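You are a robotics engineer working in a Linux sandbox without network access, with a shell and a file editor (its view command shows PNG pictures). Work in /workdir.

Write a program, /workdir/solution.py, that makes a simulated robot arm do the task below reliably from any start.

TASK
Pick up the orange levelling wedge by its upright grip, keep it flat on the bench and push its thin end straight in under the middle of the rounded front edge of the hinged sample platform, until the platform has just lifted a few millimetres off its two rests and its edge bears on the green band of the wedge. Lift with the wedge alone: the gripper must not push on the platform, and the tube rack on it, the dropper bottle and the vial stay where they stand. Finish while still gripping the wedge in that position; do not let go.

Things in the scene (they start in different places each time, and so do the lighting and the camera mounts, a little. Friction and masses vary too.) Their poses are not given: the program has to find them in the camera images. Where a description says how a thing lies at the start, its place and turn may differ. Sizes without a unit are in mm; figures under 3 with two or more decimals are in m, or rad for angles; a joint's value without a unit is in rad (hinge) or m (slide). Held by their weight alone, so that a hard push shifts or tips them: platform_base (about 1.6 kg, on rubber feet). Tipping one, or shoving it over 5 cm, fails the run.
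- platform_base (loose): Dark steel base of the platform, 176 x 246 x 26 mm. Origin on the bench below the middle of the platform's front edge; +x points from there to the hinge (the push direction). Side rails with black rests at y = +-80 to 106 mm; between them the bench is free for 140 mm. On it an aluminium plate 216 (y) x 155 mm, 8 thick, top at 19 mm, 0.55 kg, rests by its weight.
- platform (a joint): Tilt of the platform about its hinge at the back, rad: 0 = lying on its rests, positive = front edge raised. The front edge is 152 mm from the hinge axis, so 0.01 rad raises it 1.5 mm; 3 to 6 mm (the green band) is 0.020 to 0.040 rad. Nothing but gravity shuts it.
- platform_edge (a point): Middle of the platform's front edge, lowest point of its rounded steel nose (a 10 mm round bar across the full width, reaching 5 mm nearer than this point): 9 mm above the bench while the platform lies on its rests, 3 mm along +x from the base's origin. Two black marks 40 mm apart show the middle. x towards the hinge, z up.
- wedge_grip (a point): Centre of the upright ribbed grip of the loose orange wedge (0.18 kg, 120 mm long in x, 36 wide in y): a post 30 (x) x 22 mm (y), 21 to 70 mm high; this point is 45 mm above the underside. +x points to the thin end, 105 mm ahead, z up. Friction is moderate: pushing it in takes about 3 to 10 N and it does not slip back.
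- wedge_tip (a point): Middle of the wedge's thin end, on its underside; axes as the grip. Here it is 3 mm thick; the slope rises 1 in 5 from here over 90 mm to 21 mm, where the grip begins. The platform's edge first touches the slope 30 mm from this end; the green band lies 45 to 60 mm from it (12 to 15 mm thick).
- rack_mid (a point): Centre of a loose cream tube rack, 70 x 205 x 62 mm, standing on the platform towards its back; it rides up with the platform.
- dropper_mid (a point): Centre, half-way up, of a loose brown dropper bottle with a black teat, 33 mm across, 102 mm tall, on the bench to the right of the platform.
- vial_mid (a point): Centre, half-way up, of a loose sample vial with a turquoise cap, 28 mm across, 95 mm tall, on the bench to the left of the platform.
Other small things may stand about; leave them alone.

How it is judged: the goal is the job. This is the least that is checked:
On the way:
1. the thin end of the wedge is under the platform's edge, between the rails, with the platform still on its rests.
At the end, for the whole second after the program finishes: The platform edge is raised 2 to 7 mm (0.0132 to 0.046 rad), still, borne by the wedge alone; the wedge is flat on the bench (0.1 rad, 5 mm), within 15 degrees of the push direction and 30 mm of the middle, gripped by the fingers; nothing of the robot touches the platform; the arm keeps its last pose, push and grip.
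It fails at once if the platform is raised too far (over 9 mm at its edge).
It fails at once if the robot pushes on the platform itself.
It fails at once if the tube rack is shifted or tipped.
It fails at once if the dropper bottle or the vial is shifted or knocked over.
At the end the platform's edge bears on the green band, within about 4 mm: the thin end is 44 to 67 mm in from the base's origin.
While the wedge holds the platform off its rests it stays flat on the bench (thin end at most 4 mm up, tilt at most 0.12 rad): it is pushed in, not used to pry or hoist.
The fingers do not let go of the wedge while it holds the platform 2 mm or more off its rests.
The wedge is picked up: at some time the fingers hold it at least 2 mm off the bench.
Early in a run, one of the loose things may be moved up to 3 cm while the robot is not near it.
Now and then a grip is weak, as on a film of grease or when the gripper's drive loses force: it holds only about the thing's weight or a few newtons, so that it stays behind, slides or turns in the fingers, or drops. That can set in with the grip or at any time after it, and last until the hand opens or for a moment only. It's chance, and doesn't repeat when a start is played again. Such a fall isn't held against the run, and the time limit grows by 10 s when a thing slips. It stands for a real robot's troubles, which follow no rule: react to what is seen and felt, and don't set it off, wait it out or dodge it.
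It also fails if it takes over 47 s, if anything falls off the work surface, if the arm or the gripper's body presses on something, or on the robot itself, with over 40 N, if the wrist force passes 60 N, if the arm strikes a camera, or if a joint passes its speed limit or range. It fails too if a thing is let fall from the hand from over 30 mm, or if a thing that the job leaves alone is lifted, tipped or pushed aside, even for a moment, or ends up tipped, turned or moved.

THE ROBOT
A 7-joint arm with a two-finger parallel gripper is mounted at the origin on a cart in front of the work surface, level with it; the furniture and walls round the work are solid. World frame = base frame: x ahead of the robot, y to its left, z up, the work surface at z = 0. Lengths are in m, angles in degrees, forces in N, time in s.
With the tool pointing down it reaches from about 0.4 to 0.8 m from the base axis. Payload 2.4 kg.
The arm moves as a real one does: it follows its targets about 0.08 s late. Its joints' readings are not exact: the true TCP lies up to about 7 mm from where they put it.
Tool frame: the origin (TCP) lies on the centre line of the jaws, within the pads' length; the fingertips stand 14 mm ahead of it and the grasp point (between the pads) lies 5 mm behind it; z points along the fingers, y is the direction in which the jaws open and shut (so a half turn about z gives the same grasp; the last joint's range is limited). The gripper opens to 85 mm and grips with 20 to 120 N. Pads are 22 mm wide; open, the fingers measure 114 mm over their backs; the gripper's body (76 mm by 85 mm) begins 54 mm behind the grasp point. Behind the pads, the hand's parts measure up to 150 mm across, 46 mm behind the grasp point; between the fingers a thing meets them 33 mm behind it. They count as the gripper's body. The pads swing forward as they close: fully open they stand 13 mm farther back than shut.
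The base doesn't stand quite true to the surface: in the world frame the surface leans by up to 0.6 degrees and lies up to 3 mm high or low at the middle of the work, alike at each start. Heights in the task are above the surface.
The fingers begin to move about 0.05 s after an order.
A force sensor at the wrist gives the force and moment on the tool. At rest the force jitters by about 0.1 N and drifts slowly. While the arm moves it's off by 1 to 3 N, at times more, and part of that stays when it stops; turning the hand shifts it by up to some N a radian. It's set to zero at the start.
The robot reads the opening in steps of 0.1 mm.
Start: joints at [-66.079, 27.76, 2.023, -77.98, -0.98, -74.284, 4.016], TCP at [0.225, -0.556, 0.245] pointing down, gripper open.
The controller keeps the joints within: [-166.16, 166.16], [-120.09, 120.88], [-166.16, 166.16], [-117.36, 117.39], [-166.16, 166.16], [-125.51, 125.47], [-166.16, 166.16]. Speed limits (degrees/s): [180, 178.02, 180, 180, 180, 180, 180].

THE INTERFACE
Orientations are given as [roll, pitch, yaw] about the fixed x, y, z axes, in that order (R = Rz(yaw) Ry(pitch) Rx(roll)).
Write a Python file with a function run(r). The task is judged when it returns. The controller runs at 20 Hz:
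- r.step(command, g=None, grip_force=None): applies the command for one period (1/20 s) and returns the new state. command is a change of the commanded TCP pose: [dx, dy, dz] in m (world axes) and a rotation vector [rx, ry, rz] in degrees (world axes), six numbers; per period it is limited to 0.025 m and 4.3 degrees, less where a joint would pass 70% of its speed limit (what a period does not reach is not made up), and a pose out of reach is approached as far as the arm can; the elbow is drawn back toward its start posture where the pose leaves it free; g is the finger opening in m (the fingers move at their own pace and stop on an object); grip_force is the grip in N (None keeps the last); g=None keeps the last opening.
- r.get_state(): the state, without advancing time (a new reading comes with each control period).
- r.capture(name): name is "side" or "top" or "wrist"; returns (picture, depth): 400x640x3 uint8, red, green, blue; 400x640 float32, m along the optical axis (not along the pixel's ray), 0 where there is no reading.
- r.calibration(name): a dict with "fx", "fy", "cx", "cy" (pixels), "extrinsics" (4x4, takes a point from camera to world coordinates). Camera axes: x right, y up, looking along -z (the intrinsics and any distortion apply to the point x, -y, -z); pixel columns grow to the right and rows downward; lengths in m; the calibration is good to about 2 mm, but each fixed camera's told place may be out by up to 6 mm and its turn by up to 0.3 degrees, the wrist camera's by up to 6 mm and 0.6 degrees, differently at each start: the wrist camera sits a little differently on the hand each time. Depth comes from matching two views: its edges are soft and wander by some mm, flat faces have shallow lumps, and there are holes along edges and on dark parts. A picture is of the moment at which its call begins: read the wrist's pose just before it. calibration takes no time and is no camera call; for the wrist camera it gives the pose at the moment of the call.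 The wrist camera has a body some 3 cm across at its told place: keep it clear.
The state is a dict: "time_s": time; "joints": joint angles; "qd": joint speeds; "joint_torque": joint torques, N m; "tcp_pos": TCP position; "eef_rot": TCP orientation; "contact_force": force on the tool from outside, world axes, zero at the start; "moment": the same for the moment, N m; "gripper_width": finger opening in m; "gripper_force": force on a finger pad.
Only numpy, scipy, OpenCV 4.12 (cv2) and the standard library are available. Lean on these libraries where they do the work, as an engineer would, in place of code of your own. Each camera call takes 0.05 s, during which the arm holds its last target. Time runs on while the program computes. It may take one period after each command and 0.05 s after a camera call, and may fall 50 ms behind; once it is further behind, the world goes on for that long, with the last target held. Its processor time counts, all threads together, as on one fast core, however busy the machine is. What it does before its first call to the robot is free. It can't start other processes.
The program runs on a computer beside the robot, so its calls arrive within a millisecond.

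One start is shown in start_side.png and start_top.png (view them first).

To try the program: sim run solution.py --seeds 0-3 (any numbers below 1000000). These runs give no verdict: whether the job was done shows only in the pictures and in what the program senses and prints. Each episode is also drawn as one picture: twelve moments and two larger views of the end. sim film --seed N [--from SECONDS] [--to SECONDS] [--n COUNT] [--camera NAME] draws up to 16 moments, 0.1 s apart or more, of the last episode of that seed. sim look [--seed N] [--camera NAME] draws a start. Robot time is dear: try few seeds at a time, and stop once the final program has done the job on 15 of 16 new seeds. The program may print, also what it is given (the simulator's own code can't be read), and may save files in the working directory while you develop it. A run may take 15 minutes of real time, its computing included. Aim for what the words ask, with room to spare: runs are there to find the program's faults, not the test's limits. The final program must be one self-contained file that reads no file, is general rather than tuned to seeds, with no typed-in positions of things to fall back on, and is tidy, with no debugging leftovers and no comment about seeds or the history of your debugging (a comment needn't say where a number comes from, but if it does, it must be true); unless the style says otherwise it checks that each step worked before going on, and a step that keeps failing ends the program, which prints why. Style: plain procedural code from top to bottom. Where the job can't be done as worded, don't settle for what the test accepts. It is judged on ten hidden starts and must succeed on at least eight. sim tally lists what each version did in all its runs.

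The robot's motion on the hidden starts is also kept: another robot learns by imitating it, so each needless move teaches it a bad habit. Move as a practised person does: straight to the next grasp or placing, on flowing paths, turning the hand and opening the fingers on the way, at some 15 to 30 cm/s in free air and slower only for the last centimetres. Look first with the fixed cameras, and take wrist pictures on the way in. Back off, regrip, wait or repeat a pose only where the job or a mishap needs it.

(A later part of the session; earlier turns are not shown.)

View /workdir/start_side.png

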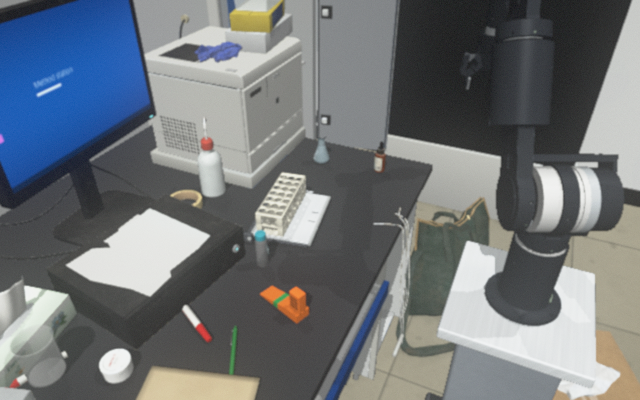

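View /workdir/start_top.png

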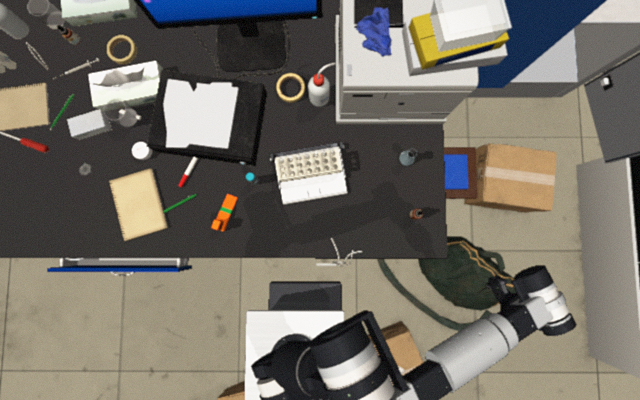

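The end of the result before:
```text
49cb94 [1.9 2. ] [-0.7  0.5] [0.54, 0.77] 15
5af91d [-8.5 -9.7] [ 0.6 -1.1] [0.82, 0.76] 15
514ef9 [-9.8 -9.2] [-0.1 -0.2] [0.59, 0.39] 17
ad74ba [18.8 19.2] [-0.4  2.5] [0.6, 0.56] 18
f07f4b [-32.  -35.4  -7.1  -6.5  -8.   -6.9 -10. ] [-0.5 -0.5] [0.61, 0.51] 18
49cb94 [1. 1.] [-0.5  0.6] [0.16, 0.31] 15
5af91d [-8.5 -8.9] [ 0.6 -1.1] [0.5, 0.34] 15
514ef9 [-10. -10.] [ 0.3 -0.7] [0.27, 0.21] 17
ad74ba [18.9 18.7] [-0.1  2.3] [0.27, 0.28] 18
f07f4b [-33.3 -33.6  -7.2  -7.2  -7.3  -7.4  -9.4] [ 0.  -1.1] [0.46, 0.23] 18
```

```bash
cd /workdir; sed -n 1,60p solution.py; sed -n '/^def survey/,$p' solution.py; awk 'length>120' solution.py; python3 -m pyflakes solution.py 2>&1 | head; sim run solution.py --seeds 100-107
```

```text
"""Pick up the levelling wedge and push it under the sample platform up to its green band.

Lengths are in m, angles in rad. Poses are arrays [x, y, z, yaw, pitch]:
  hand      the TCP; pitch is the forward lean of the hand about the jaw axis
  wedge     the point of the underside below the grip; positive pitch is thin end down
  platform  only [x, y, yaw] of the base's origin
"""
import itertools
from types import SimpleNamespace

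import cv2
import numpy as np
from scipy.interpolate import BSpline
from scipy.optimize import least_squares
from scipy.spatial.transform import Rotation

DT = 0.05

# The wedge, along its axis from the grip.
TIP = 0.105
BAND = 0.0525
POST_HALF_LENGTH, POST_HALF_WIDTH, POST_TOP = 0.015, 0.011, 0.070
WEDGE_HALF_WIDTH = 0.018
WEDGE_CENTRE_OF_MASS = 0.020
WEDGE_WEIGHT = 1.8
SLOPE = 0.2

# The platform, from the base's origin.
NOSE_X, NOSE_Z, NOSE_RADIUS = 0.003, 0.014, 0.005
PLATE_HALF_WIDTH, PLATE_TOP = 0.108, 0.019
BASE_HALF_WIDTH, BASE_LENGTH = 0.123, 0.176

# Depths of the thin end past the base's origin.
DEPTH_START = -0.016
DEPTH_TOUCH = 0.033        # the slope meets the platform's edge
DEPTH_FREE = 0.038         # up to here the edge is at most 1 mm up and the fingers may open
DEPTH_GOAL = 0.0555        # the edge bears on the middle of the band
ON_BAND = 0.007            # this far either side of the goal it is still on the band

GRASP_HEIGHT = 0.054
CARRY_HEIGHT = 0.016
OPENING = 0.056
REGRIP_OPENING = 0.038
GRIP_FORCE = 60.0
PRESS_FORCE = 1.5          # of the hand on the wedge, to keep it flat on the bench
BUMP_FORCE = 14.0
MAX_ATTEMPTS = 6

# The arm: leaning the hand keeps the wrist far enough out for the elbow's range.
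WRIST_TO_TCP = 0.30
MIN_WRIST_RADIUS = 0.465
LEAN_RANGE = np.radians([10.0, 26.0])

# Room taken by wedge and hand, in the wedge's frame: x from, x to, half width, lowest height.
FOOTPRINT = [(-0.016, TIP, 0.019, 0.0),
             (-0.012, 0.025, 0.025, 0.040),
             (-0.008, 0.045, 0.045, 0.075),
             (-0.008, 0.060, 0.075, 0.088)]
CLEARANCE = 0.012

def survey(r):
    """Find everything with the top camera and settle how the hand will lean."""
    for _ in range(3):
        view = look(r, "top")
        wedge, platform = find_wedge(view), find_platform(view)
        if wedge is not None and platform is not None:
            break
    else:
        raise Failure("the top camera does not find the " + ("wedge" if wedge is None else "platform"))
    lane = (0.0, 0.0, 0.0)
    route = choose_route(wedge, platform, lane, np.empty((0, 3)))
    # Things near the platform are mapped by the wrist camera on the way past it.
    obstacles = find_obstacles(view, platform)
    obstacles = obstacles[np.linalg.norm(obstacles[:, :2] - platform[:2], axis=1) > 0.22]
    return SimpleNamespace(
        target=hand_pose(r), lean=choose_lean(curve(route, 30)), jaw_offset=0.0,
        wedge=wedge, wedge_height=0.0, platform=platform, top_platform=platform,
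        obstacles=obstacles, bench=bench_outline(view), lane=lane,
        hold=None,          # the wedge relative to the hand when it was gripped
        rest_z=None,        # height of the TCP at which the held wedge stands on the bench
        free_force=None,    # upward force reading when the hand bears nothing
        picked_up=False)


def reach(r, job, pass_platform=False):
    """Swing to the wedge and down round its grip, correcting the aim from wrist pictures on the way."""
    planned = grasp_pose(job, job.wedge)
    controls = [job.target, along_fingers(planned, 0.17 if pass_platform else 0.11),
                along_fingers(planned, 0.03), planned]
    if pass_platform:
        xy = job.platform[:2] * max(1.0, 0.5 / np.linalg.norm(job.platform[:2]))
        controls.insert(1, np.r_[xy, job.target[2], job.platform[2], job.lean / 3])
    poses = timed(curve(controls), 0.28, end_speed=0.03)
    left = np.linalg.norm(poses[:, :3] - planned[:3], axis=1)
    ticks = [int(np.argmax(left < distance)) for distance in (0.16, 0.075)]
    if pass_platform:
        ticks.append(min(int(np.linalg.norm(poses[:, :2] - job.platform[:2], axis=1).argmin()), ticks[0] - 3))

    shift, rate, wanted = np.zeros(5), np.zeros(5), None
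    before = r.get_state()["contact_force"]
    for pose, picture in paced(poses, ticks):
        if wanted is not None:
            rate += 0.6 * (0.22 * (wanted - shift) - rate)
            shift += rate
        elif np.linalg.norm(pose[:3] - planned[:3]) < 0.05:
            return "the wrist camera does not see the wedge"
        if np.linalg.norm(step_to(r, job, pose + shift, OPENING)["contact_force"] - before) > BUMP_FORCE:
            return "the hand touched something on its way to the wedge"
        if not picture:
            continue
        hand, view = hand_pose(r), look(r, "wrist")
        if pass_platform:
            pass_platform = False
            platform = fit_platform(view, job.platform)
            if platform is not None:
                job.platform = platform
            job.obstacles = np.r_[job.obstacles, find_obstacles(view, job.platform)]
            job.jaw_offset = jaw_offset(view, hand)
        else:
            wedge = fit_wedge(view, find_wedge(view))
            if wedge is not None:
                job.wedge, wanted = wedge, grasp_pose(job, wedge) - planned
    return None


def follow_platform(r, job):
    """Notice from above if the platform has been moved since the wrist camera passed over it."""
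    now = fit_platform(look(r, "top"), job.top_platform)
    if now is None:
        return
    weights = np.array([1, 1, PLATE_HALF_WIDTH])
    moved, to_old, to_new = [np.linalg.norm(change * weights) for change in
                             (now - job.top_platform, job.platform - job.top_platform, job.platform - now)]
    if moved > 0.005:
        if to_old < to_new:
            job.platform = job.platform + now - job.top_platform
        job.top_platform = now


def grip(r, job):
    """Shut the fingers on the grip, planning the carry while they close, and note how the wedge sits."""
    job.free_force = step_to(r, job, job.target, 0.0)["contact_force"][2]
    if not job.picked_up:
        follow_platform(r, job)
        job.lane = choose_lane(job.platform, job.obstacles)
    if not on_grip(set_fingers(r, job, 0.0)):
        return "the fingers did not close on the grip"
    job.hold = relative(hand_pose(r), job.wedge)
    slip = watch_wedge(r, job)[1]
    if slip is None or abs(job.wedge[4]) > np.radians(3):
        return "the wedge does not stand flat between the fingers"
    job.hold += slip
    job.hold[3] = 0.0       # the pads square the wedge to the hand
    return None


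def carry(r, job):
    """Lift the wedge a little and bring it to just above the bench in front of the platform's middle."""
    depth, offset = tip_of(job.platform, job.wedge)
    if depth > DEPTH_START / 2 and abs(offset) < PLATE_HALF_WIDTH:
        slide(r, job, DEPTH_START - depth)
        if slipped(watch_wedge(r, job)[1]):
            return "the wedge slipped as it was drawn out from under the platform"
    wedge = held_wedge(job.target, job.hold)
    route = curve(choose_route(wedge, job.platform, job.lane, job.obstacles))
    poses = timed(hand_for(route, np.r_[job.hold[:2], -job.target[2], 0, -job.lean]), 0.22, end_speed=0.02)

    rise, wanted_rise = 0.0, 0.0
    level_z, forces = job.rest_z, []
    before = r.get_state()["contact_force"]
    for pose, picture in paced(poses, range(len(poses) - 9, 4, -8)):
        rise += 0.3 * (wanted_rise - rise)
        state = step_to(r, job, pose + [0, 0, rise, 0, 0])
        forces.append(state["contact_force"][2])
        if not on_grip(state):
            return "the wedge slipped out of the fingers"
        if np.linalg.norm(state["contact_force"] - before) > BUMP_FORCE and len(forces) > 3:
            return "the wedge touched something on its way to the platform"
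        if picture:
            if slipped(watch_wedge(r, job)[1]):
                return "the wedge slipped in the fingers while it was carried"
            job.picked_up |= job.wedge_height > 0.004
            wanted_rise = job.rest_z - level_z
    job.free_force = np.median(forces[-8:]) + WEDGE_WEIGHT
    return None if job.picked_up else "the wedge did not come off the bench"


def push(r, job):
    """Set the wedge down and slide it in, lightly pressed on the bench, watching it and the platform's edge."""
    frame = job.platform
    hold = np.r_[job.hold[:2], 0, 0, -job.lean]
    depth = tip_of(frame, held_wedge(job.target, job.hold))[0]
    offset = job.target - hand_for(lane_pose(frame, job.lane, depth), hold)
    z, speed, landed = job.target[2], 0.0, False
    lead = 0.0              # how much deeper the wedge is seen to be than the hand's place implies
    before = r.get_state()["contact_force"]
    state = r.get_state()
    for tick in range(200):
        press = state["contact_force"][2] - job.free_force
        landed |= press > 0 or z < job.rest_z - 0.003
        z += np.clip(2e-5 * (press - PRESS_FORCE), -2e-4, 3e-4) if landed else -3e-4
        z = np.clip(z, job.rest_z - 0.004, job.rest_z + 0.003)

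        left = DEPTH_GOAL - lead - depth
        if left < 0.0003:
            return None
        wanted_speed = 0.05 if depth + lead < DEPTH_TOUCH - 0.004 else 0.028
        if not landed:
            wanted_speed = 0.02 if depth + lead < DEPTH_START / 2 else 0.0
        speed = min(speed + np.clip(wanted_speed - speed, -0.01, 0.01), 0.006 + 5 * left)
        depth += min(left, speed * DT * (1.5 if tick % 4 in (0, 3) else 1))
        offset *= 0.92
        pose = hand_for(lane_pose(frame, job.lane, depth), hold) + offset
        pose[2] = z
        state = step_to(r, job, pose)
        if not on_grip(state):
            return "the wedge slipped out of the fingers"
        if np.linalg.norm((state["contact_force"] - before)[:2]) > BUMP_FORCE:
            return "the wedge meets too much resistance"
        if tick % 4 != 3:
            continue

        implied = tip_of(frame, held_wedge(hand_pose(r), job.hold))[0]
        view, slip = watch_wedge(r, job)
        platform = fit_platform(view, job.platform, SLOPE * max(tip_of(job.platform, job.wedge)[0] - DEPTH_TOUCH, 0))
        if platform is not None:
            job.platform = platform
        elif implied > DEPTH_TOUCH - 0.002:
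            return "the wrist camera does not see the platform's edge"
        seen = tip_of(job.platform, job.wedge)[0]
        lead = seen - implied
        if slipped(slip, 0.004 if seen < DEPTH_FREE else 0.009):
            return None if abs(seen - DEPTH_GOAL) < ON_BAND else "the wedge slipped in the fingers while it was pushed"
        if not in_lane(job):
            return "the wedge is not in line with the middle of the platform"
    return "the wedge does not go in"


def check(r, job):
    """Make sure that the wedge lies flat in the fingers with the lifted edge on its band."""
    for _ in range(3):
        state = step_to(r, job, job.target)
    view, slip = watch_wedge(r, job)
    platform = fit_platform(view, job.platform, SLOPE * (DEPTH_GOAL - DEPTH_TOUCH))
    lift = None if platform is None else edge_lift(view, platform)
    if slip is None or lift is None:
        return "the wrist camera does not see the wedge under the platform's edge"
    job.platform = platform
    depth, offset = tip_of(platform, job.wedge)
    report = (f"thin end {depth * 1000:.1f} mm in and {offset * 1000:.1f} mm off the middle, "
              f"skew {np.degrees(wrap(job.wedge[3] - platform[2])):.1f} deg, edge {lift * 1000:.1f} mm up")
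    if not on_grip(state) or job.wedge_height > 0.002 or abs(job.wedge[4]) > np.radians(3):
        return "the wedge is not gripped flat on the bench: " + report
    if abs(depth - DEPTH_GOAL) > ON_BAND or not 0.0025 < lift < 0.0065:
        return "the edge does not bear on the band: " + report
    print(f"Done at {state['time_s']:.1f} s: {report}.")
    return None


def put_down(r, job):
    """Make it safe to open the fingers; False if the wedge still bears the platform."""
    if job.hold is None or not on_grip(r.get_state()):
        return True
    watch_wedge(r, job)
    if job.wedge_height > 0.002:
        move(r, job, job.target - [0, 0, job.wedge_height, 0, 0], 0.05, max_force=5.0)
    depth, offset = tip_of(job.platform, job.wedge)
    if depth > DEPTH_FREE and abs(offset) < PLATE_HALF_WIDTH:
        # A sliding grip may first run back along the post, so the stroke allows for that.
        ahead = -relative(job.target, job.wedge)[0]
        slide(r, job, -min(depth - DEPTH_TOUCH + max(ahead, 0), ahead + 0.022))
        watch_wedge(r, job)
        return tip_of(job.platform, job.wedge)[0] <= DEPTH_FREE
    centre = job.wedge[:2] + turn([WEDGE_CENTRE_OF_MASS, 0], job.wedge[3])
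    overhang = 0.015 - cv2.pointPolygonTest(job.bench, centre.tolist(), True)
    if overhang > 0:
        slide(r, job, overhang)
    return True


def reach_again(r, job):
    """Open the fingers and bring them round the grip anew, rising only if it is not between them."""
    set_fingers(r, job, REGRIP_OPENING)
    job.hold = None
    view = look(r, "wrist")
    wedge = fit_wedge(view, find_wedge(view))
    if wedge is not None:
        ahead, aside, _, skew, _ = relative(job.target, wedge)
        if abs(ahead) < 0.05 and abs(aside - job.jaw_offset) < 0.006 and abs(skew) < np.radians(12):
            job.wedge = wedge
            if move(r, job, grasp_pose(job, wedge), 0.1):
                return None
    if job.target[2] < 0.13:
        move(r, job, job.target + [0, 0, 0.14 - job.target[2], 0, 0], 0.2)
    for camera in ("wrist", "top", "side"):
        wedge = find_wedge(look(r, camera))
        if wedge is not None:
            job.wedge = wedge
            return reach(r, job)
    raise Failure("no camera finds the wedge standing on the bench")


def run(r):
    try:
        job = survey(r)
        trouble = reach(r, job, pass_platform=True) or grip(r, job)
        for attempt in range(1, MAX_ATTEMPTS + 1):
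            if not trouble and not (job.picked_up and in_lane(job)):
                trouble = carry(r, job)
            trouble = trouble or push(r, job) or check(r, job)
            if not trouble:
                return
            if attempt == MAX_ATTEMPTS:
                raise Failure(f"{trouble}, on the last of {MAX_ATTEMPTS} attempts")
            print(f"At {r.get_state()['time_s']:.1f} s {trouble}.")
            if put_down(r, job):
                trouble = reach_again(r, job) or grip(r, job)
            else:
                # The fingers must stay shut under the load: push on with the hold as it now is.
                job.hold[:3] = relative(hand_pose(r), job.wedge)[:3]
                trouble = None
    except Failure as failure:
        print(f"Stopped: {failure}.")
seed 100: ran (9.85 s)
  peaks (forces smoothed over 0.04 s; joint_speed as a share of its limit): {'wrist_N': 5.76, 'joint_speed': 0.22}
  printed:
    Done at 8.5 s: thin end 55.7 mm in and 1.4 mm off the middle, skew -0.1 deg, edge 4.4 mm up.
seed 101: ran (11.5 s)
  peaks (forces smoothed over 0.04 s; joint_speed as a share of its limit): {'wrist_N': 6.45, 'joint_speed': 0.21}
  printed:
    Done at 10.2 s: thin end 55.6 mm in and 0.3 mm off the middle, skew -0.9 deg, edge 4.3 mm up.
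seed 102: ran (9.95 s)
  peaks (forces smoothed over 0.04 s; joint_speed as a share of its limit): {'wrist_N': 6.45, 'joint_speed': 0.26}
  printed:
    Done at 8.6 s: thin end 56.3 mm in and 3.3 mm off the middle, skew 2.3 deg, edge 4.5 mm up.
seed 103: ran (11.0 s)
  peaks (forces smoothed over 0.04 s; joint_speed as a share of its limit): {'wrist_N': 8.77, 'joint_speed': 0.45}
  printed:
    Done at 9.7 s: thin end 55.3 mm in and 3.9 mm off the middle, skew 0.8 deg, edge 4.0 mm up.
seed 104: ran (10.15 s)
  peaks (forces smoothed over 0.04 s; joint_speed as a share of its limit): {'wrist_N': 6.17, 'joint_speed': 0.22}
  printed:
    Done at 8.8 s: thin end 55.7 mm in and 1.0 mm off the middle, skew 0.8 deg, edge 4.3 mm up.
seed 105: ran (13.15 s)
  peaks (forces smoothed over 0.04 s; joint_speed as a share of its limit): {'wrist_N': 8.31, 'joint_speed': 0.2}
  printed:
    At 5.3 s the wedge slipped in the fingers while it was carried.
    At 7.0 s the wedge slipped in the fingers while it was carried.
    Done at 11.8 s: thin end 55.4 mm in and 5.3 mm off the middle, skew 1.3 deg, edge 4.3 mm up.
seed 106: ran (10.4 s)
  peaks (forces smoothed over 0.04 s; joint_speed as a share of its limit): {'wrist_N': 5.22, 'joint_speed': 0.31}
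  printed:
    Done at 9.1 s: thin end 55.8 mm in and 0.3 mm off the middle, skew -0.6 deg, edge 4.4 mm up.
seed 107: ran (11.2 s)
  peaks (forces smoothed over 0.04 s; joint_speed as a share of its limit): {'wrist_N': 7.84, 'joint_speed': 0.26}
  printed:
    Done at 9.8 s: thin end 55.7 mm in and -0.4 mm off the middle, skew -0.1 deg, edge 4.2 mm up.
seed 100 drawn, picture: /workdir/pics/film_32_100.png
seed 101 drawn, picture: /workdir/pics/film_32_101.png
seed 102 drawn, picture: /workdir/pics/film_32_102.png
seed 103 drawn, picture: /workdir/pics/film_32_103.png
seed 104 drawn, picture: /workdir/pics/film_32_104.png
seed 105 drawn, picture: /workdir/pics/film_32_105.png
seed 106 drawn, picture: /workdir/pics/film_32_106.png
seed 107 drawn, picture: /workdir/pics/film_32_107.png
8 run
```

```bash
cd /workdir; sim film --seed 105 --from 4.7 --to 7.7 --n 16 --camera wrist; cp $(ls -t pics/* | head -1) a.png; sim tally | tail -2
```

View /workdir/a.png

View /workdir/pics/film_32_103.png

```text
picture: /workdir/pics/part_0_105.png
version 7, dev.py: 5 runs, on seeds 0-3,7; peak wrist force 13 N, highest fall 641 mm, largest shift of a thing to be left alone 2 mm
version 8, solution.py as it stands: 8 runs, on seeds 100-107; peak wrist force 9 N, highest fall 0 mm, largest shift of a thing to be left alone 2 mm
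```

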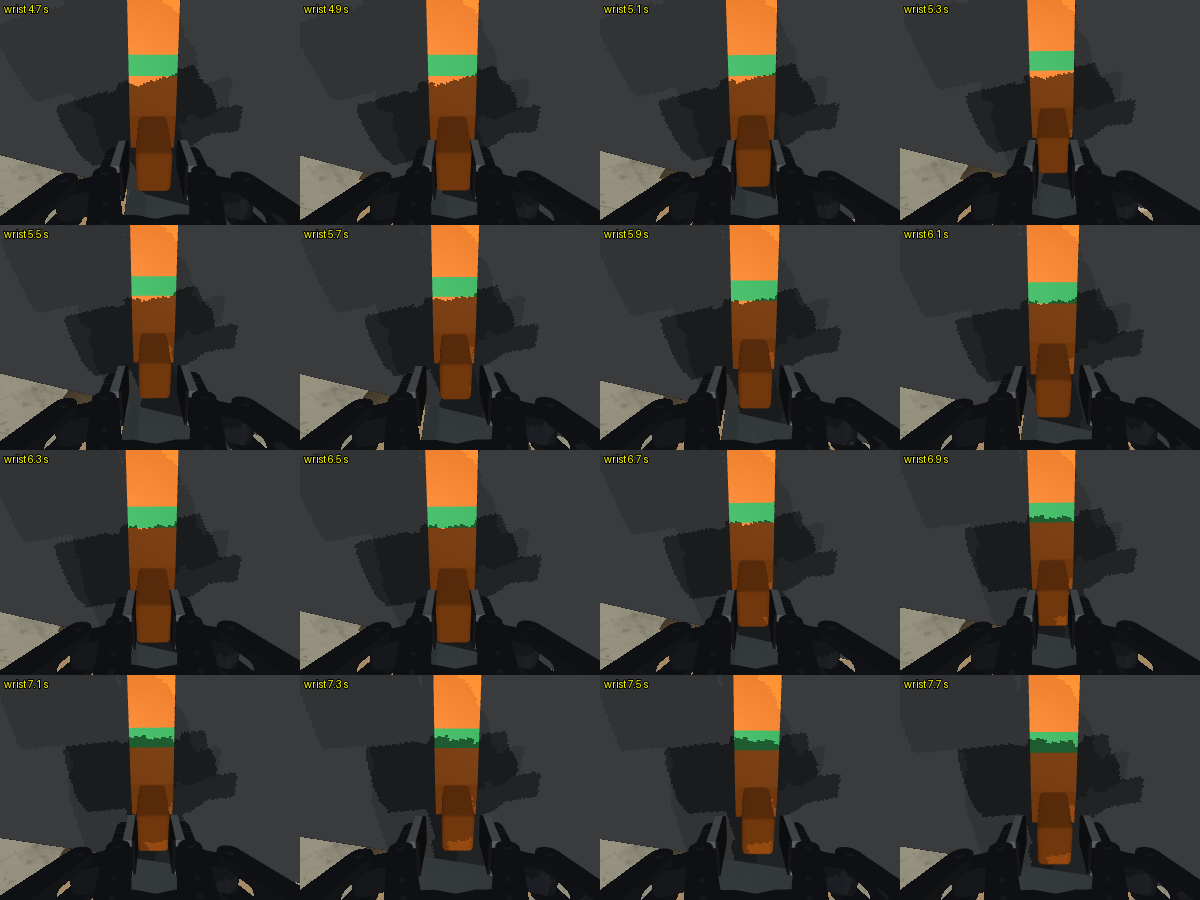

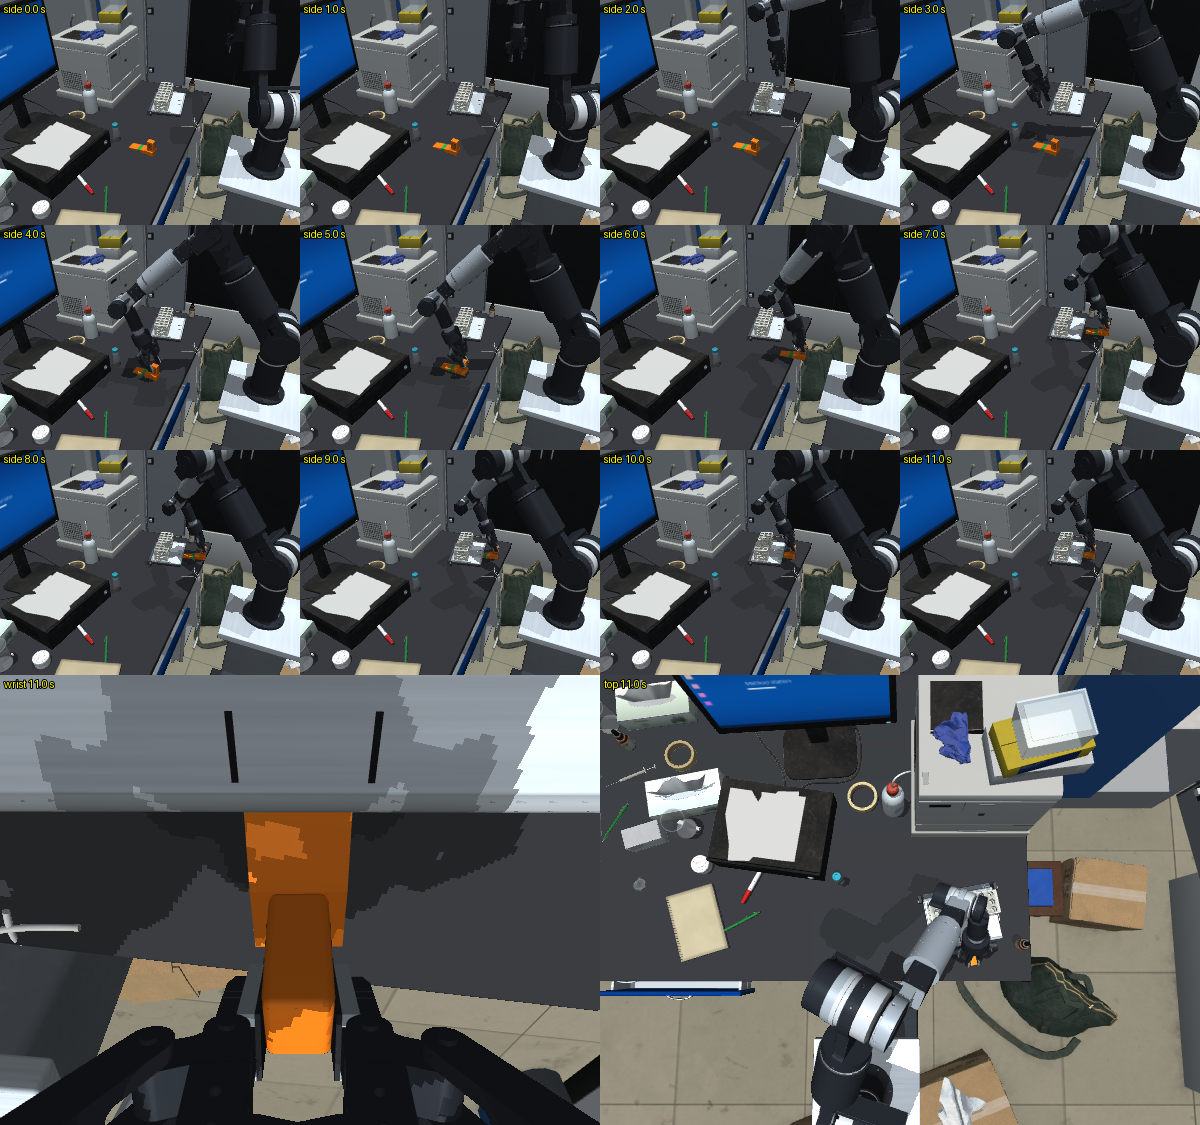

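```bash
cd /workdir; export OMP_NUM_THREADS=1 OPENBLAS_NUM_THREADS=1; python3 - <<'E'
s=open('solution.py').read()
def rep(a,b):
    global s
    assert a in s,a
    s=s.replace(a,b)
rep("z, speed, landed = job.target[2], 0.0, False","z, speed, landed, edge_seen = job.target[2], 0.0, False, False")
rep('''            job.platform = platform
        elif implied > DEPTH_TOUCH - 0.002:''','''            job.platform, edge_seen = platform, True
        elif not edge_seen and implied > DEPTH_FREE:''')
rep('''    before = r.get_state()["contact_force"]
    state = r.get_state()
''','''    state = r.get_state()
    before = state["contact_force"]
''')
rep('''        depth += min(left, speed * DT * (1.5''','''        # Every fourth step is followed by a picture, whose period the steps either side make up.
        depth += min(left, speed * DT * (1.5''')
rep('''    rise, wanted_rise = 0.0, 0.0
''','''    rise, wanted_rise = 0.0, 0.0        # follows the bench's height as the wrist camera sees it
''')
rep(" > BUMP_FORCE and len(forces) > 3:"," > BUMP_FORCE:")
rep('''    shift, rate, wanted = np.zeros(5), np.zeros(5), None
''','''    # The planned path is eased over by the shift that the pictures call for.
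    shift, rate, wanted = np.zeros(5), np.zeros(5), None
''')
open('solution.py','w').write(s)
E
cat > t9.py <<'E'
import pickle,glob,numpy as np, solution as S
class F:
    def __init__(s,p): s.p=p
    def calibration(s,n): return s.p[2]
    def capture(s,n): return s.p[3:]
rng=np.random.default_rng(0)
for f in glob.glob('d/L_*'):
    P=pickle.load(open(f,'rb'))['pics']; p0=S.find_platform(S.look(F(P[0]),'top')); out=[]
    for p in (P[1],[q for q in P if q[0]=='top'][1]):
        v=S.look(F(p),p[0]); ref=S.fit_platform(v,p0); ok=no=0
        for a in np.arange(12)*np.pi/6:
            q=S.fit_platform(v,p0+[.03*np.cos(a),.03*np.sin(a),rng.uniform(-.1,.1)])
            no+=q is None; ok+= q is not None and np.linalg.norm((q-ref)*[1,1,.1])<.004
        out.append((p[0],int(ok),no))
    print(f,out)
E
python3 t9.py; python3 - <<'E'
import pickle,glob,numpy as np
for f in glob.glob('/workdir/d/L_*'):
    S=pickle.load(open(f,'rb'))['steps']; i=next(i for i,s in enumerate(S) if s[2]['gripper_force']>30)
    print([round(float(np.linalg.norm(s[2]['contact_force'])),1) for s in S[i:i+8]])
E
```

```text
d/L_ad74ba.pkl [('wrist', 12, 0), ('top', 12, 0)]
d/L_514ef9.pkl [('wrist', 12, 0), ('top', 12, 0)]
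d/L_b6cd55.pkl [('wrist', 12, 0), ('top', 12, 0)]
d/L_1550e1.pkl [('wrist', 11, 1), ('top', 12, 0)]
d/L_f07f4b.pkl [('wrist', 12, 0), ('top', 12, 0)]
d/L_49cb94.pkl [('wrist', 12, 0), ('top', 12, 0)]
d/L_0fca19.pkl [('wrist', 12, 0), ('top', 12, 0)]
d/L_5af91d.pkl [('wrist', 12, 0), ('top', 12, 0)]
[11.5, 1.4, 1.3, 2.1, 3.0, 2.6, 2.7, 1.6]
[8.3, 0.4, 1.1, 2.9, 3.3, 3.1, 2.9, 2.3]
[7.9, 1.5, 1.2, 2.5, 3.5, 3.6, 3.8, 2.3]
[7.7, 2.0, 1.8, 2.5, 3.2, 2.9, 3.0, 2.6]
[9.8, 0.8, 1.6, 1.7, 2.6, 2.2, 1.5, 2.7]
[4.3, 1.8, 1.8, 2.7, 2.8, 2.9, 2.5, 2.4]
[9.1, 2.4, 1.1, 3.1, 3.8, 3.3, 3.5, 4.0]
[6.3, 1.2, 1.9, 2.2, 2.7, 3.0, 1.7, 1.8]
```

```bash
cd /workdir; sim run solution.py --seeds 200-207 | grep -v drawn
```

```text
seed 200: ran (11.25 s)
  peaks (forces smoothed over 0.04 s; joint_speed as a share of its limit): {'wrist_N': 7.82, 'joint_speed': 0.23}
  printed:
    At 4.6 s the wedge slipped in the fingers while it was carried.
    Done at 9.9 s: thin end 55.6 mm in and -0.3 mm off the middle, skew 0.6 deg, edge 4.3 mm up.
seed 201: ran (10.75 s)
  peaks (forces smoothed over 0.04 s; joint_speed as a share of its limit): {'wrist_N': 6.94, 'joint_speed': 0.22}
  printed:
    Done at 9.4 s: thin end 55.7 mm in and -0.6 mm off the middle, skew 0.5 deg, edge 4.3 mm up.
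seed 202: ran (10.9 s)
  peaks (forces smoothed over 0.04 s; joint_speed as a share of its limit): {'wrist_N': 7.13, 'joint_speed': 0.22}
  printed:
    Done at 9.6 s: thin end 55.7 mm in and 3.2 mm off the middle, skew 1.8 deg, edge 4.3 mm up.
seed 203: ran (10.6 s)
  peaks (forces smoothed over 0.04 s; joint_speed as a share of its limit): {'wrist_N': 6.66, 'joint_speed': 0.19}
  printed:
    Done at 9.2 s: thin end 55.6 mm in and 0.8 mm off the middle, skew -0.6 deg, edge 4.3 mm up.
seed 204: ran (11.2 s)
  peaks (forces smoothed over 0.04 s; joint_speed as a share of its limit): {'wrist_N': 9.43, 'joint_speed': 0.2}
  printed:
    Done at 9.8 s: thin end 55.8 mm in and 0.3 mm off the middle, skew -0.0 deg, edge 4.4 mm up.
seed 205: ran (10.2 s)
  peaks (forces smoothed over 0.04 s; joint_speed as a share of its limit): {'wrist_N': 7.04, 'joint_speed': 0.21}
  printed:
    Done at 8.8 s: thin end 56.0 mm in and -2.4 mm off the middle, skew -0.2 deg, edge 4.3 mm up.
seed 206: ran (10.85 s)
  peaks (forces smoothed over 0.04 s; joint_speed as a share of its limit): {'wrist_N': 6.61, 'joint_speed': 0.19}
  printed:
    Done at 9.5 s: thin end 56.1 mm in and 1.7 mm off the middle, skew 0.6 deg, edge 4.5 mm up.
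seed 207: ran (11.7 s)
  peaks (forces smoothed over 0.04 s; joint_speed as a share of its limit): {'wrist_N': 6.73, 'joint_speed': 0.2}
  printed:
    Done at 10.3 s: thin end 55.6 mm in and -0.8 mm off the middle, skew -0.0 deg, edge 4.4 mm up.
8 run
```

```bash
cd /workdir; sim run solution.py --seeds 208-215 | grep -v drawn; sim tally | tail -2; python3 - <<'E'
import cv2,glob,numpy as np
I=[]
for s in range(200,216):
    im=cv2.imread(sorted(glob.glob('/workdir/pics/film_*_%d.png'%s))[-1])[675:,:600]; im=cv2.resize(im,None,fx=.7,fy=.7,interpolation=cv2.INTER_AREA); cv2.putText(im,str(s),(340,300),0,.9,(0,255,255),2); I.append(im)
cv2.imwrite('/workdir/a.png',np.vstack([np.hstack(I[i:i+4]) for i in range(0,16,4)]))
E
```

View /workdir/a.png

```text
seed 208: ran (11.75 s)
  peaks (forces smoothed over 0.04 s; joint_speed as a share of its limit): {'wrist_N': 8.01, 'joint_speed': 0.2}
  printed:
    At 5.2 s the wedge slipped in the fingers while it was carried.
    Done at 10.4 s: thin end 55.5 mm in and -1.2 mm off the middle, skew -0.1 deg, edge 4.3 mm up.
seed 209: ran (11.1 s)
  peaks (forces smoothed over 0.04 s; joint_speed as a share of its limit): {'wrist_N': 10.29, 'joint_speed': 0.2}
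  printed:
    Done at 9.8 s: thin end 55.8 mm in and -2.1 mm off the middle, skew 0.2 deg, edge 4.2 mm up.
seed 210: ran (10.3 s)
  peaks (forces smoothed over 0.04 s; joint_speed as a share of its limit): {'wrist_N': 6.42, 'joint_speed': 0.21}
  printed:
    Done at 8.9 s: thin end 55.8 mm in and 7.6 mm off the middle, skew 2.3 deg, edge 4.2 mm up.
seed 211: ran (11.65 s)
  peaks (forces smoothed over 0.04 s; joint_speed as a share of its limit): {'wrist_N': 6.96, 'joint_speed': 0.21}
  printed:
    Done at 10.3 s: thin end 56.3 mm in and -1.8 mm off the middle, skew -0.4 deg, edge 4.3 mm up.
seed 212: ran (11.1 s)
  peaks (forces smoothed over 0.04 s; joint_speed as a share of its limit): {'wrist_N': 6.74, 'joint_speed': 0.22}
  printed:
    Done at 9.8 s: thin end 56.0 mm in and 0.8 mm off the middle, skew -0.7 deg, edge 4.3 mm up.
seed 213: ran (10.65 s)
  peaks (forces smoothed over 0.04 s; joint_speed as a share of its limit): {'wrist_N': 6.38, 'joint_speed': 0.21}
  printed:
    Done at 9.3 s: thin end 54.8 mm in and 1.0 mm off the middle, skew 0.8 deg, edge 4.1 mm up.
seed 214: ran (11.75 s)
  peaks (forces smoothed over 0.04 s; joint_speed as a share of its limit): {'wrist_N': 5.82, 'joint_speed': 0.23}
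  printed:
    Done at 10.4 s: thin end 55.7 mm in and -3.5 mm off the middle, skew -0.1 deg, edge 4.2 mm up.
seed 215: ran (10.85 s)
  peaks (forces smoothed over 0.04 s; joint_speed as a share of its limit): {'wrist_N': 7.11, 'joint_speed': 0.22}
  printed:
    Done at 9.5 s: thin end 55.4 mm in and 1.3 mm off the middle, skew 0.5 deg, edge 4.2 mm up.
8 run
version 8, solution.py: 8 runs, on seeds 100-107; peak wrist force 9 N, highest fall 0 mm, largest shift of a thing to be left alone 2 mm
version 9, solution.py as it stands: 16 runs, on seeds 200-215; peak wrist force 10 N, highest fall 0 mm, largest shift of a thing to be left alone 3 mm
```

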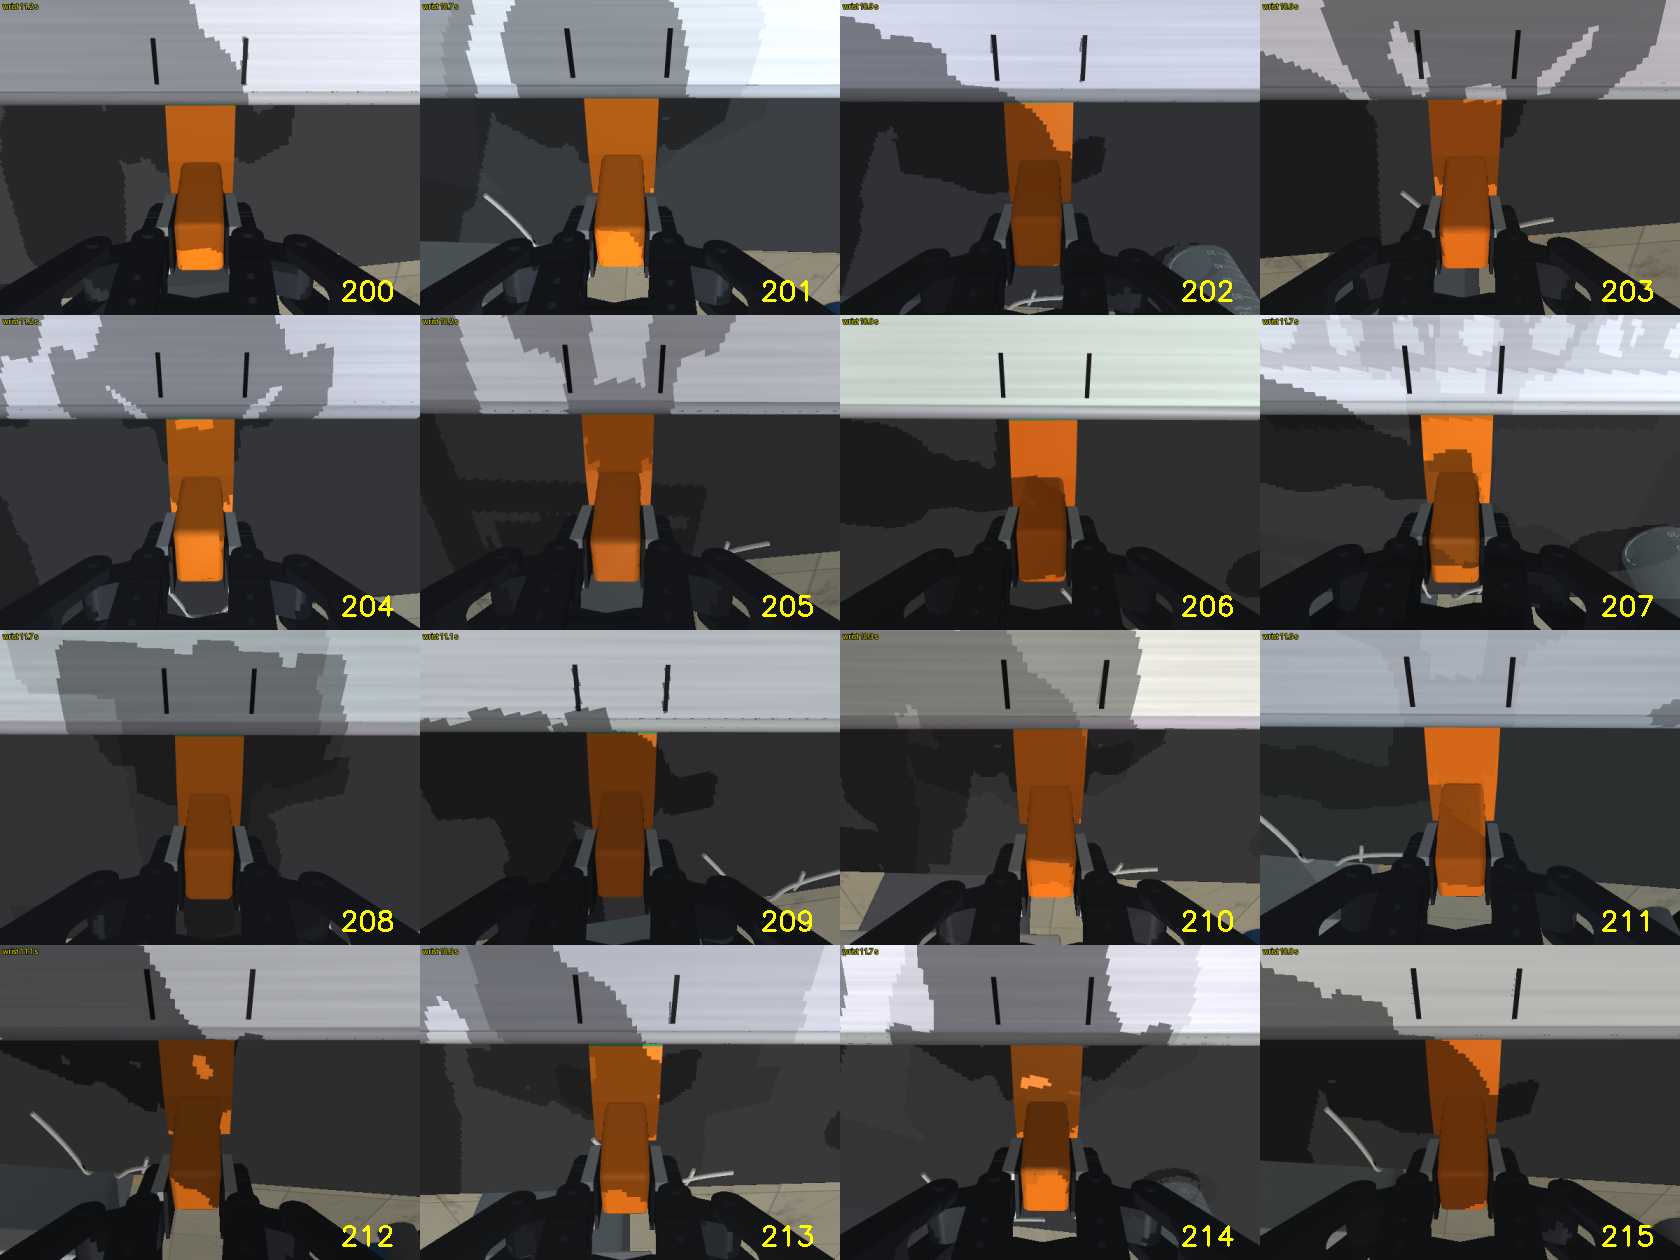

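```bash
cd /workdir; for s in $(seq 200 215); do sim film --seed $s --from 3.5 --n 2 --camera top >/dev/null; done; python3 - <<'E'
import cv2,glob,numpy as np
I=[]
for s in range(200,216):
    im=cv2.imread(sorted(glob.glob('/workdir/pics/part_*_%d.png'%s))[-1]); 
    if s==200: print(im.shape)
    h,w=im.shape[:2]; w1=h*4//3; a,b=im[:,:w1],im[:,w1:2*w1]
    d=np.clip(cv2.absdiff(a,b).astype(int)*3+a//4,0,255).astype('u1')[int(h*.3):int(h*.7),int(w1*.3):int(w1*.78)]
    I.append(cv2.resize(d,(480,300),interpolation=cv2.INTER_CUBIC))
cv2.imwrite('/workdir/a.png',np.vstack([np.hstack(I[i:i+4]) for i in range(0,16,4)]))
E
```

View /workdir/a.png

```text
(450, 1200, 3)
```

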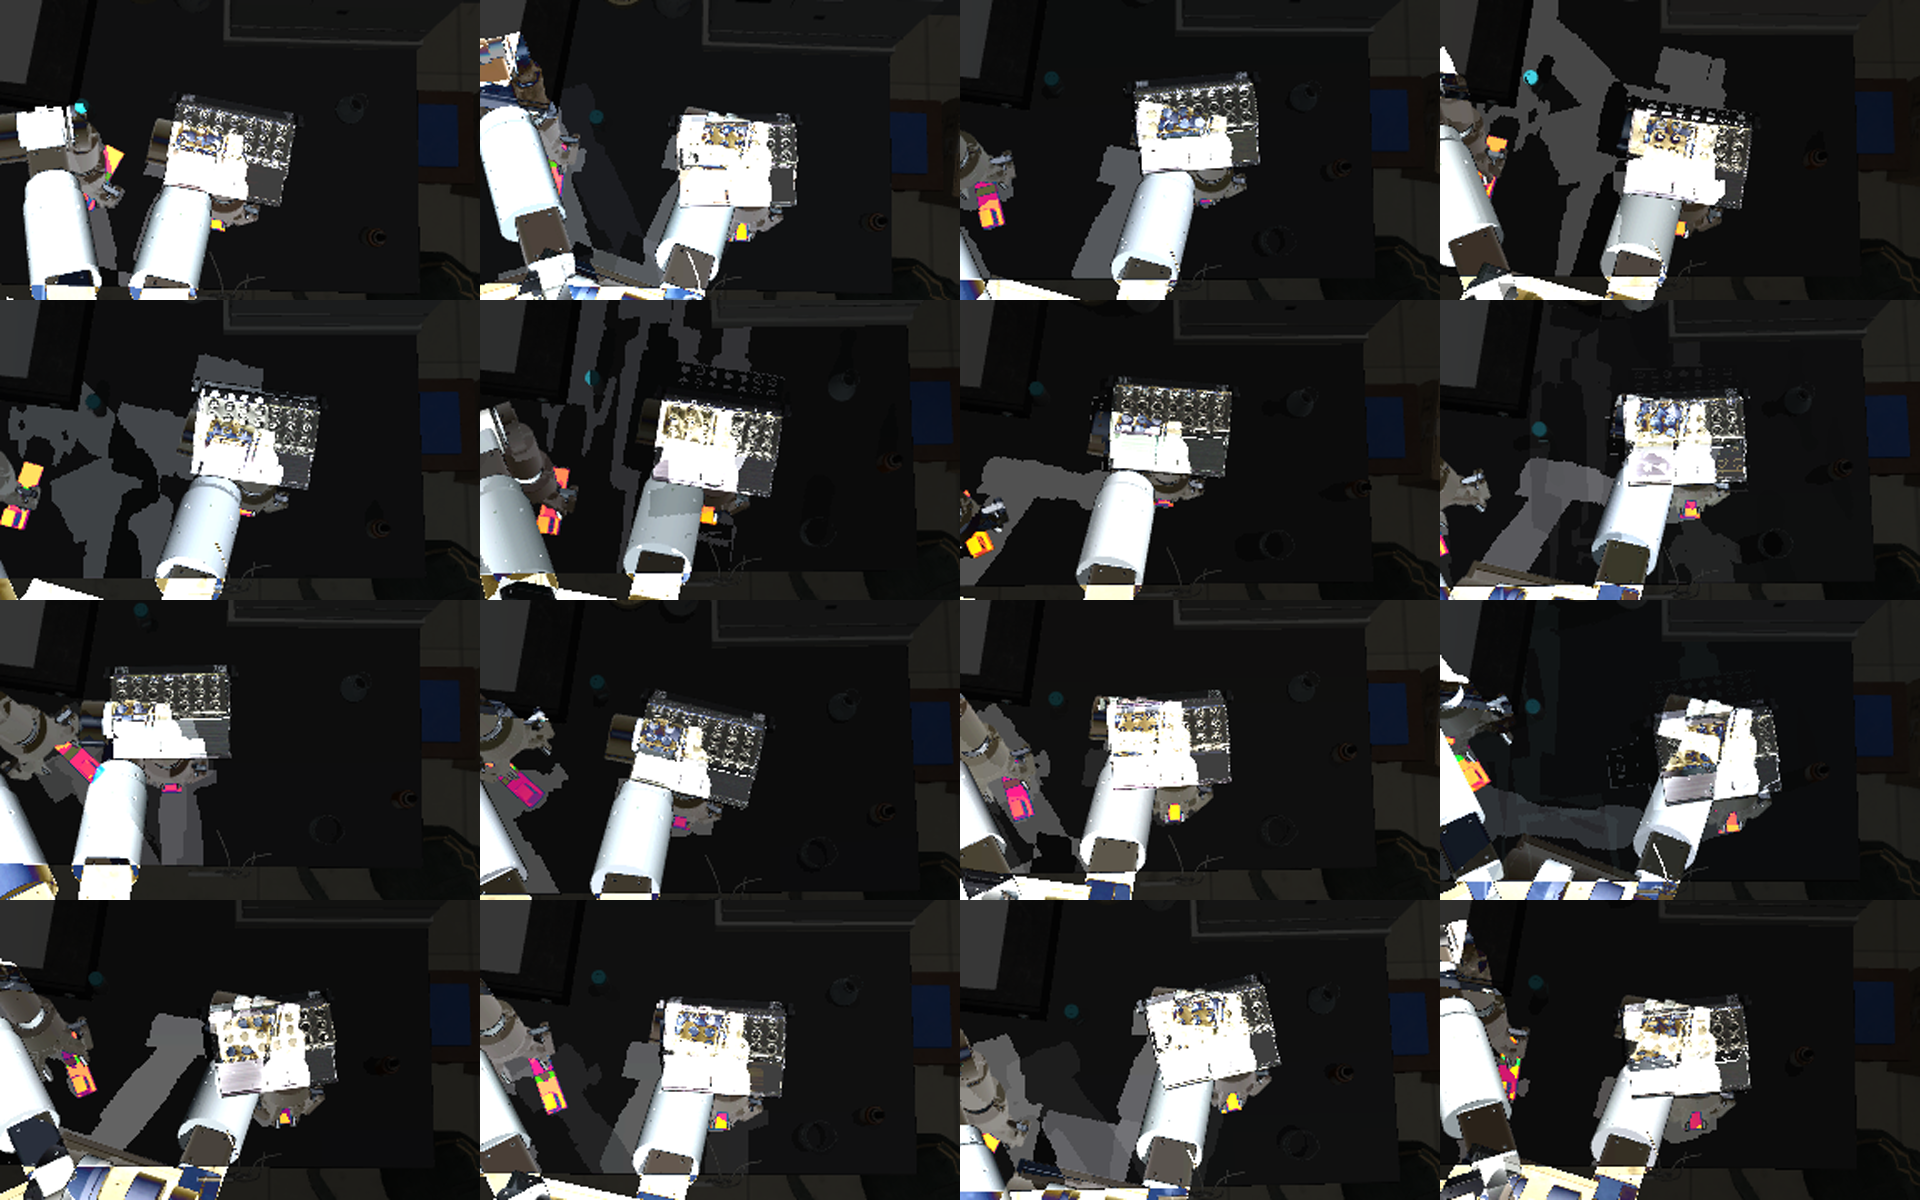

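```bash
cd /workdir; rm -rf d __pycache__ t?.py off.py show.py grab.py probe.py tail.py wrap.py wrapf.py dev.py a.png b.png c.png w.png; ls; sim tally | tail -1
```

```text
pics
solution.py
start_side.png
start_top.png
version 9, solution.py as it stands: 16 runs, on seeds 200-215; peak wrist force 10 N, highest fall 0 mm, largest shift of a thing to be left alone 3 mm
```

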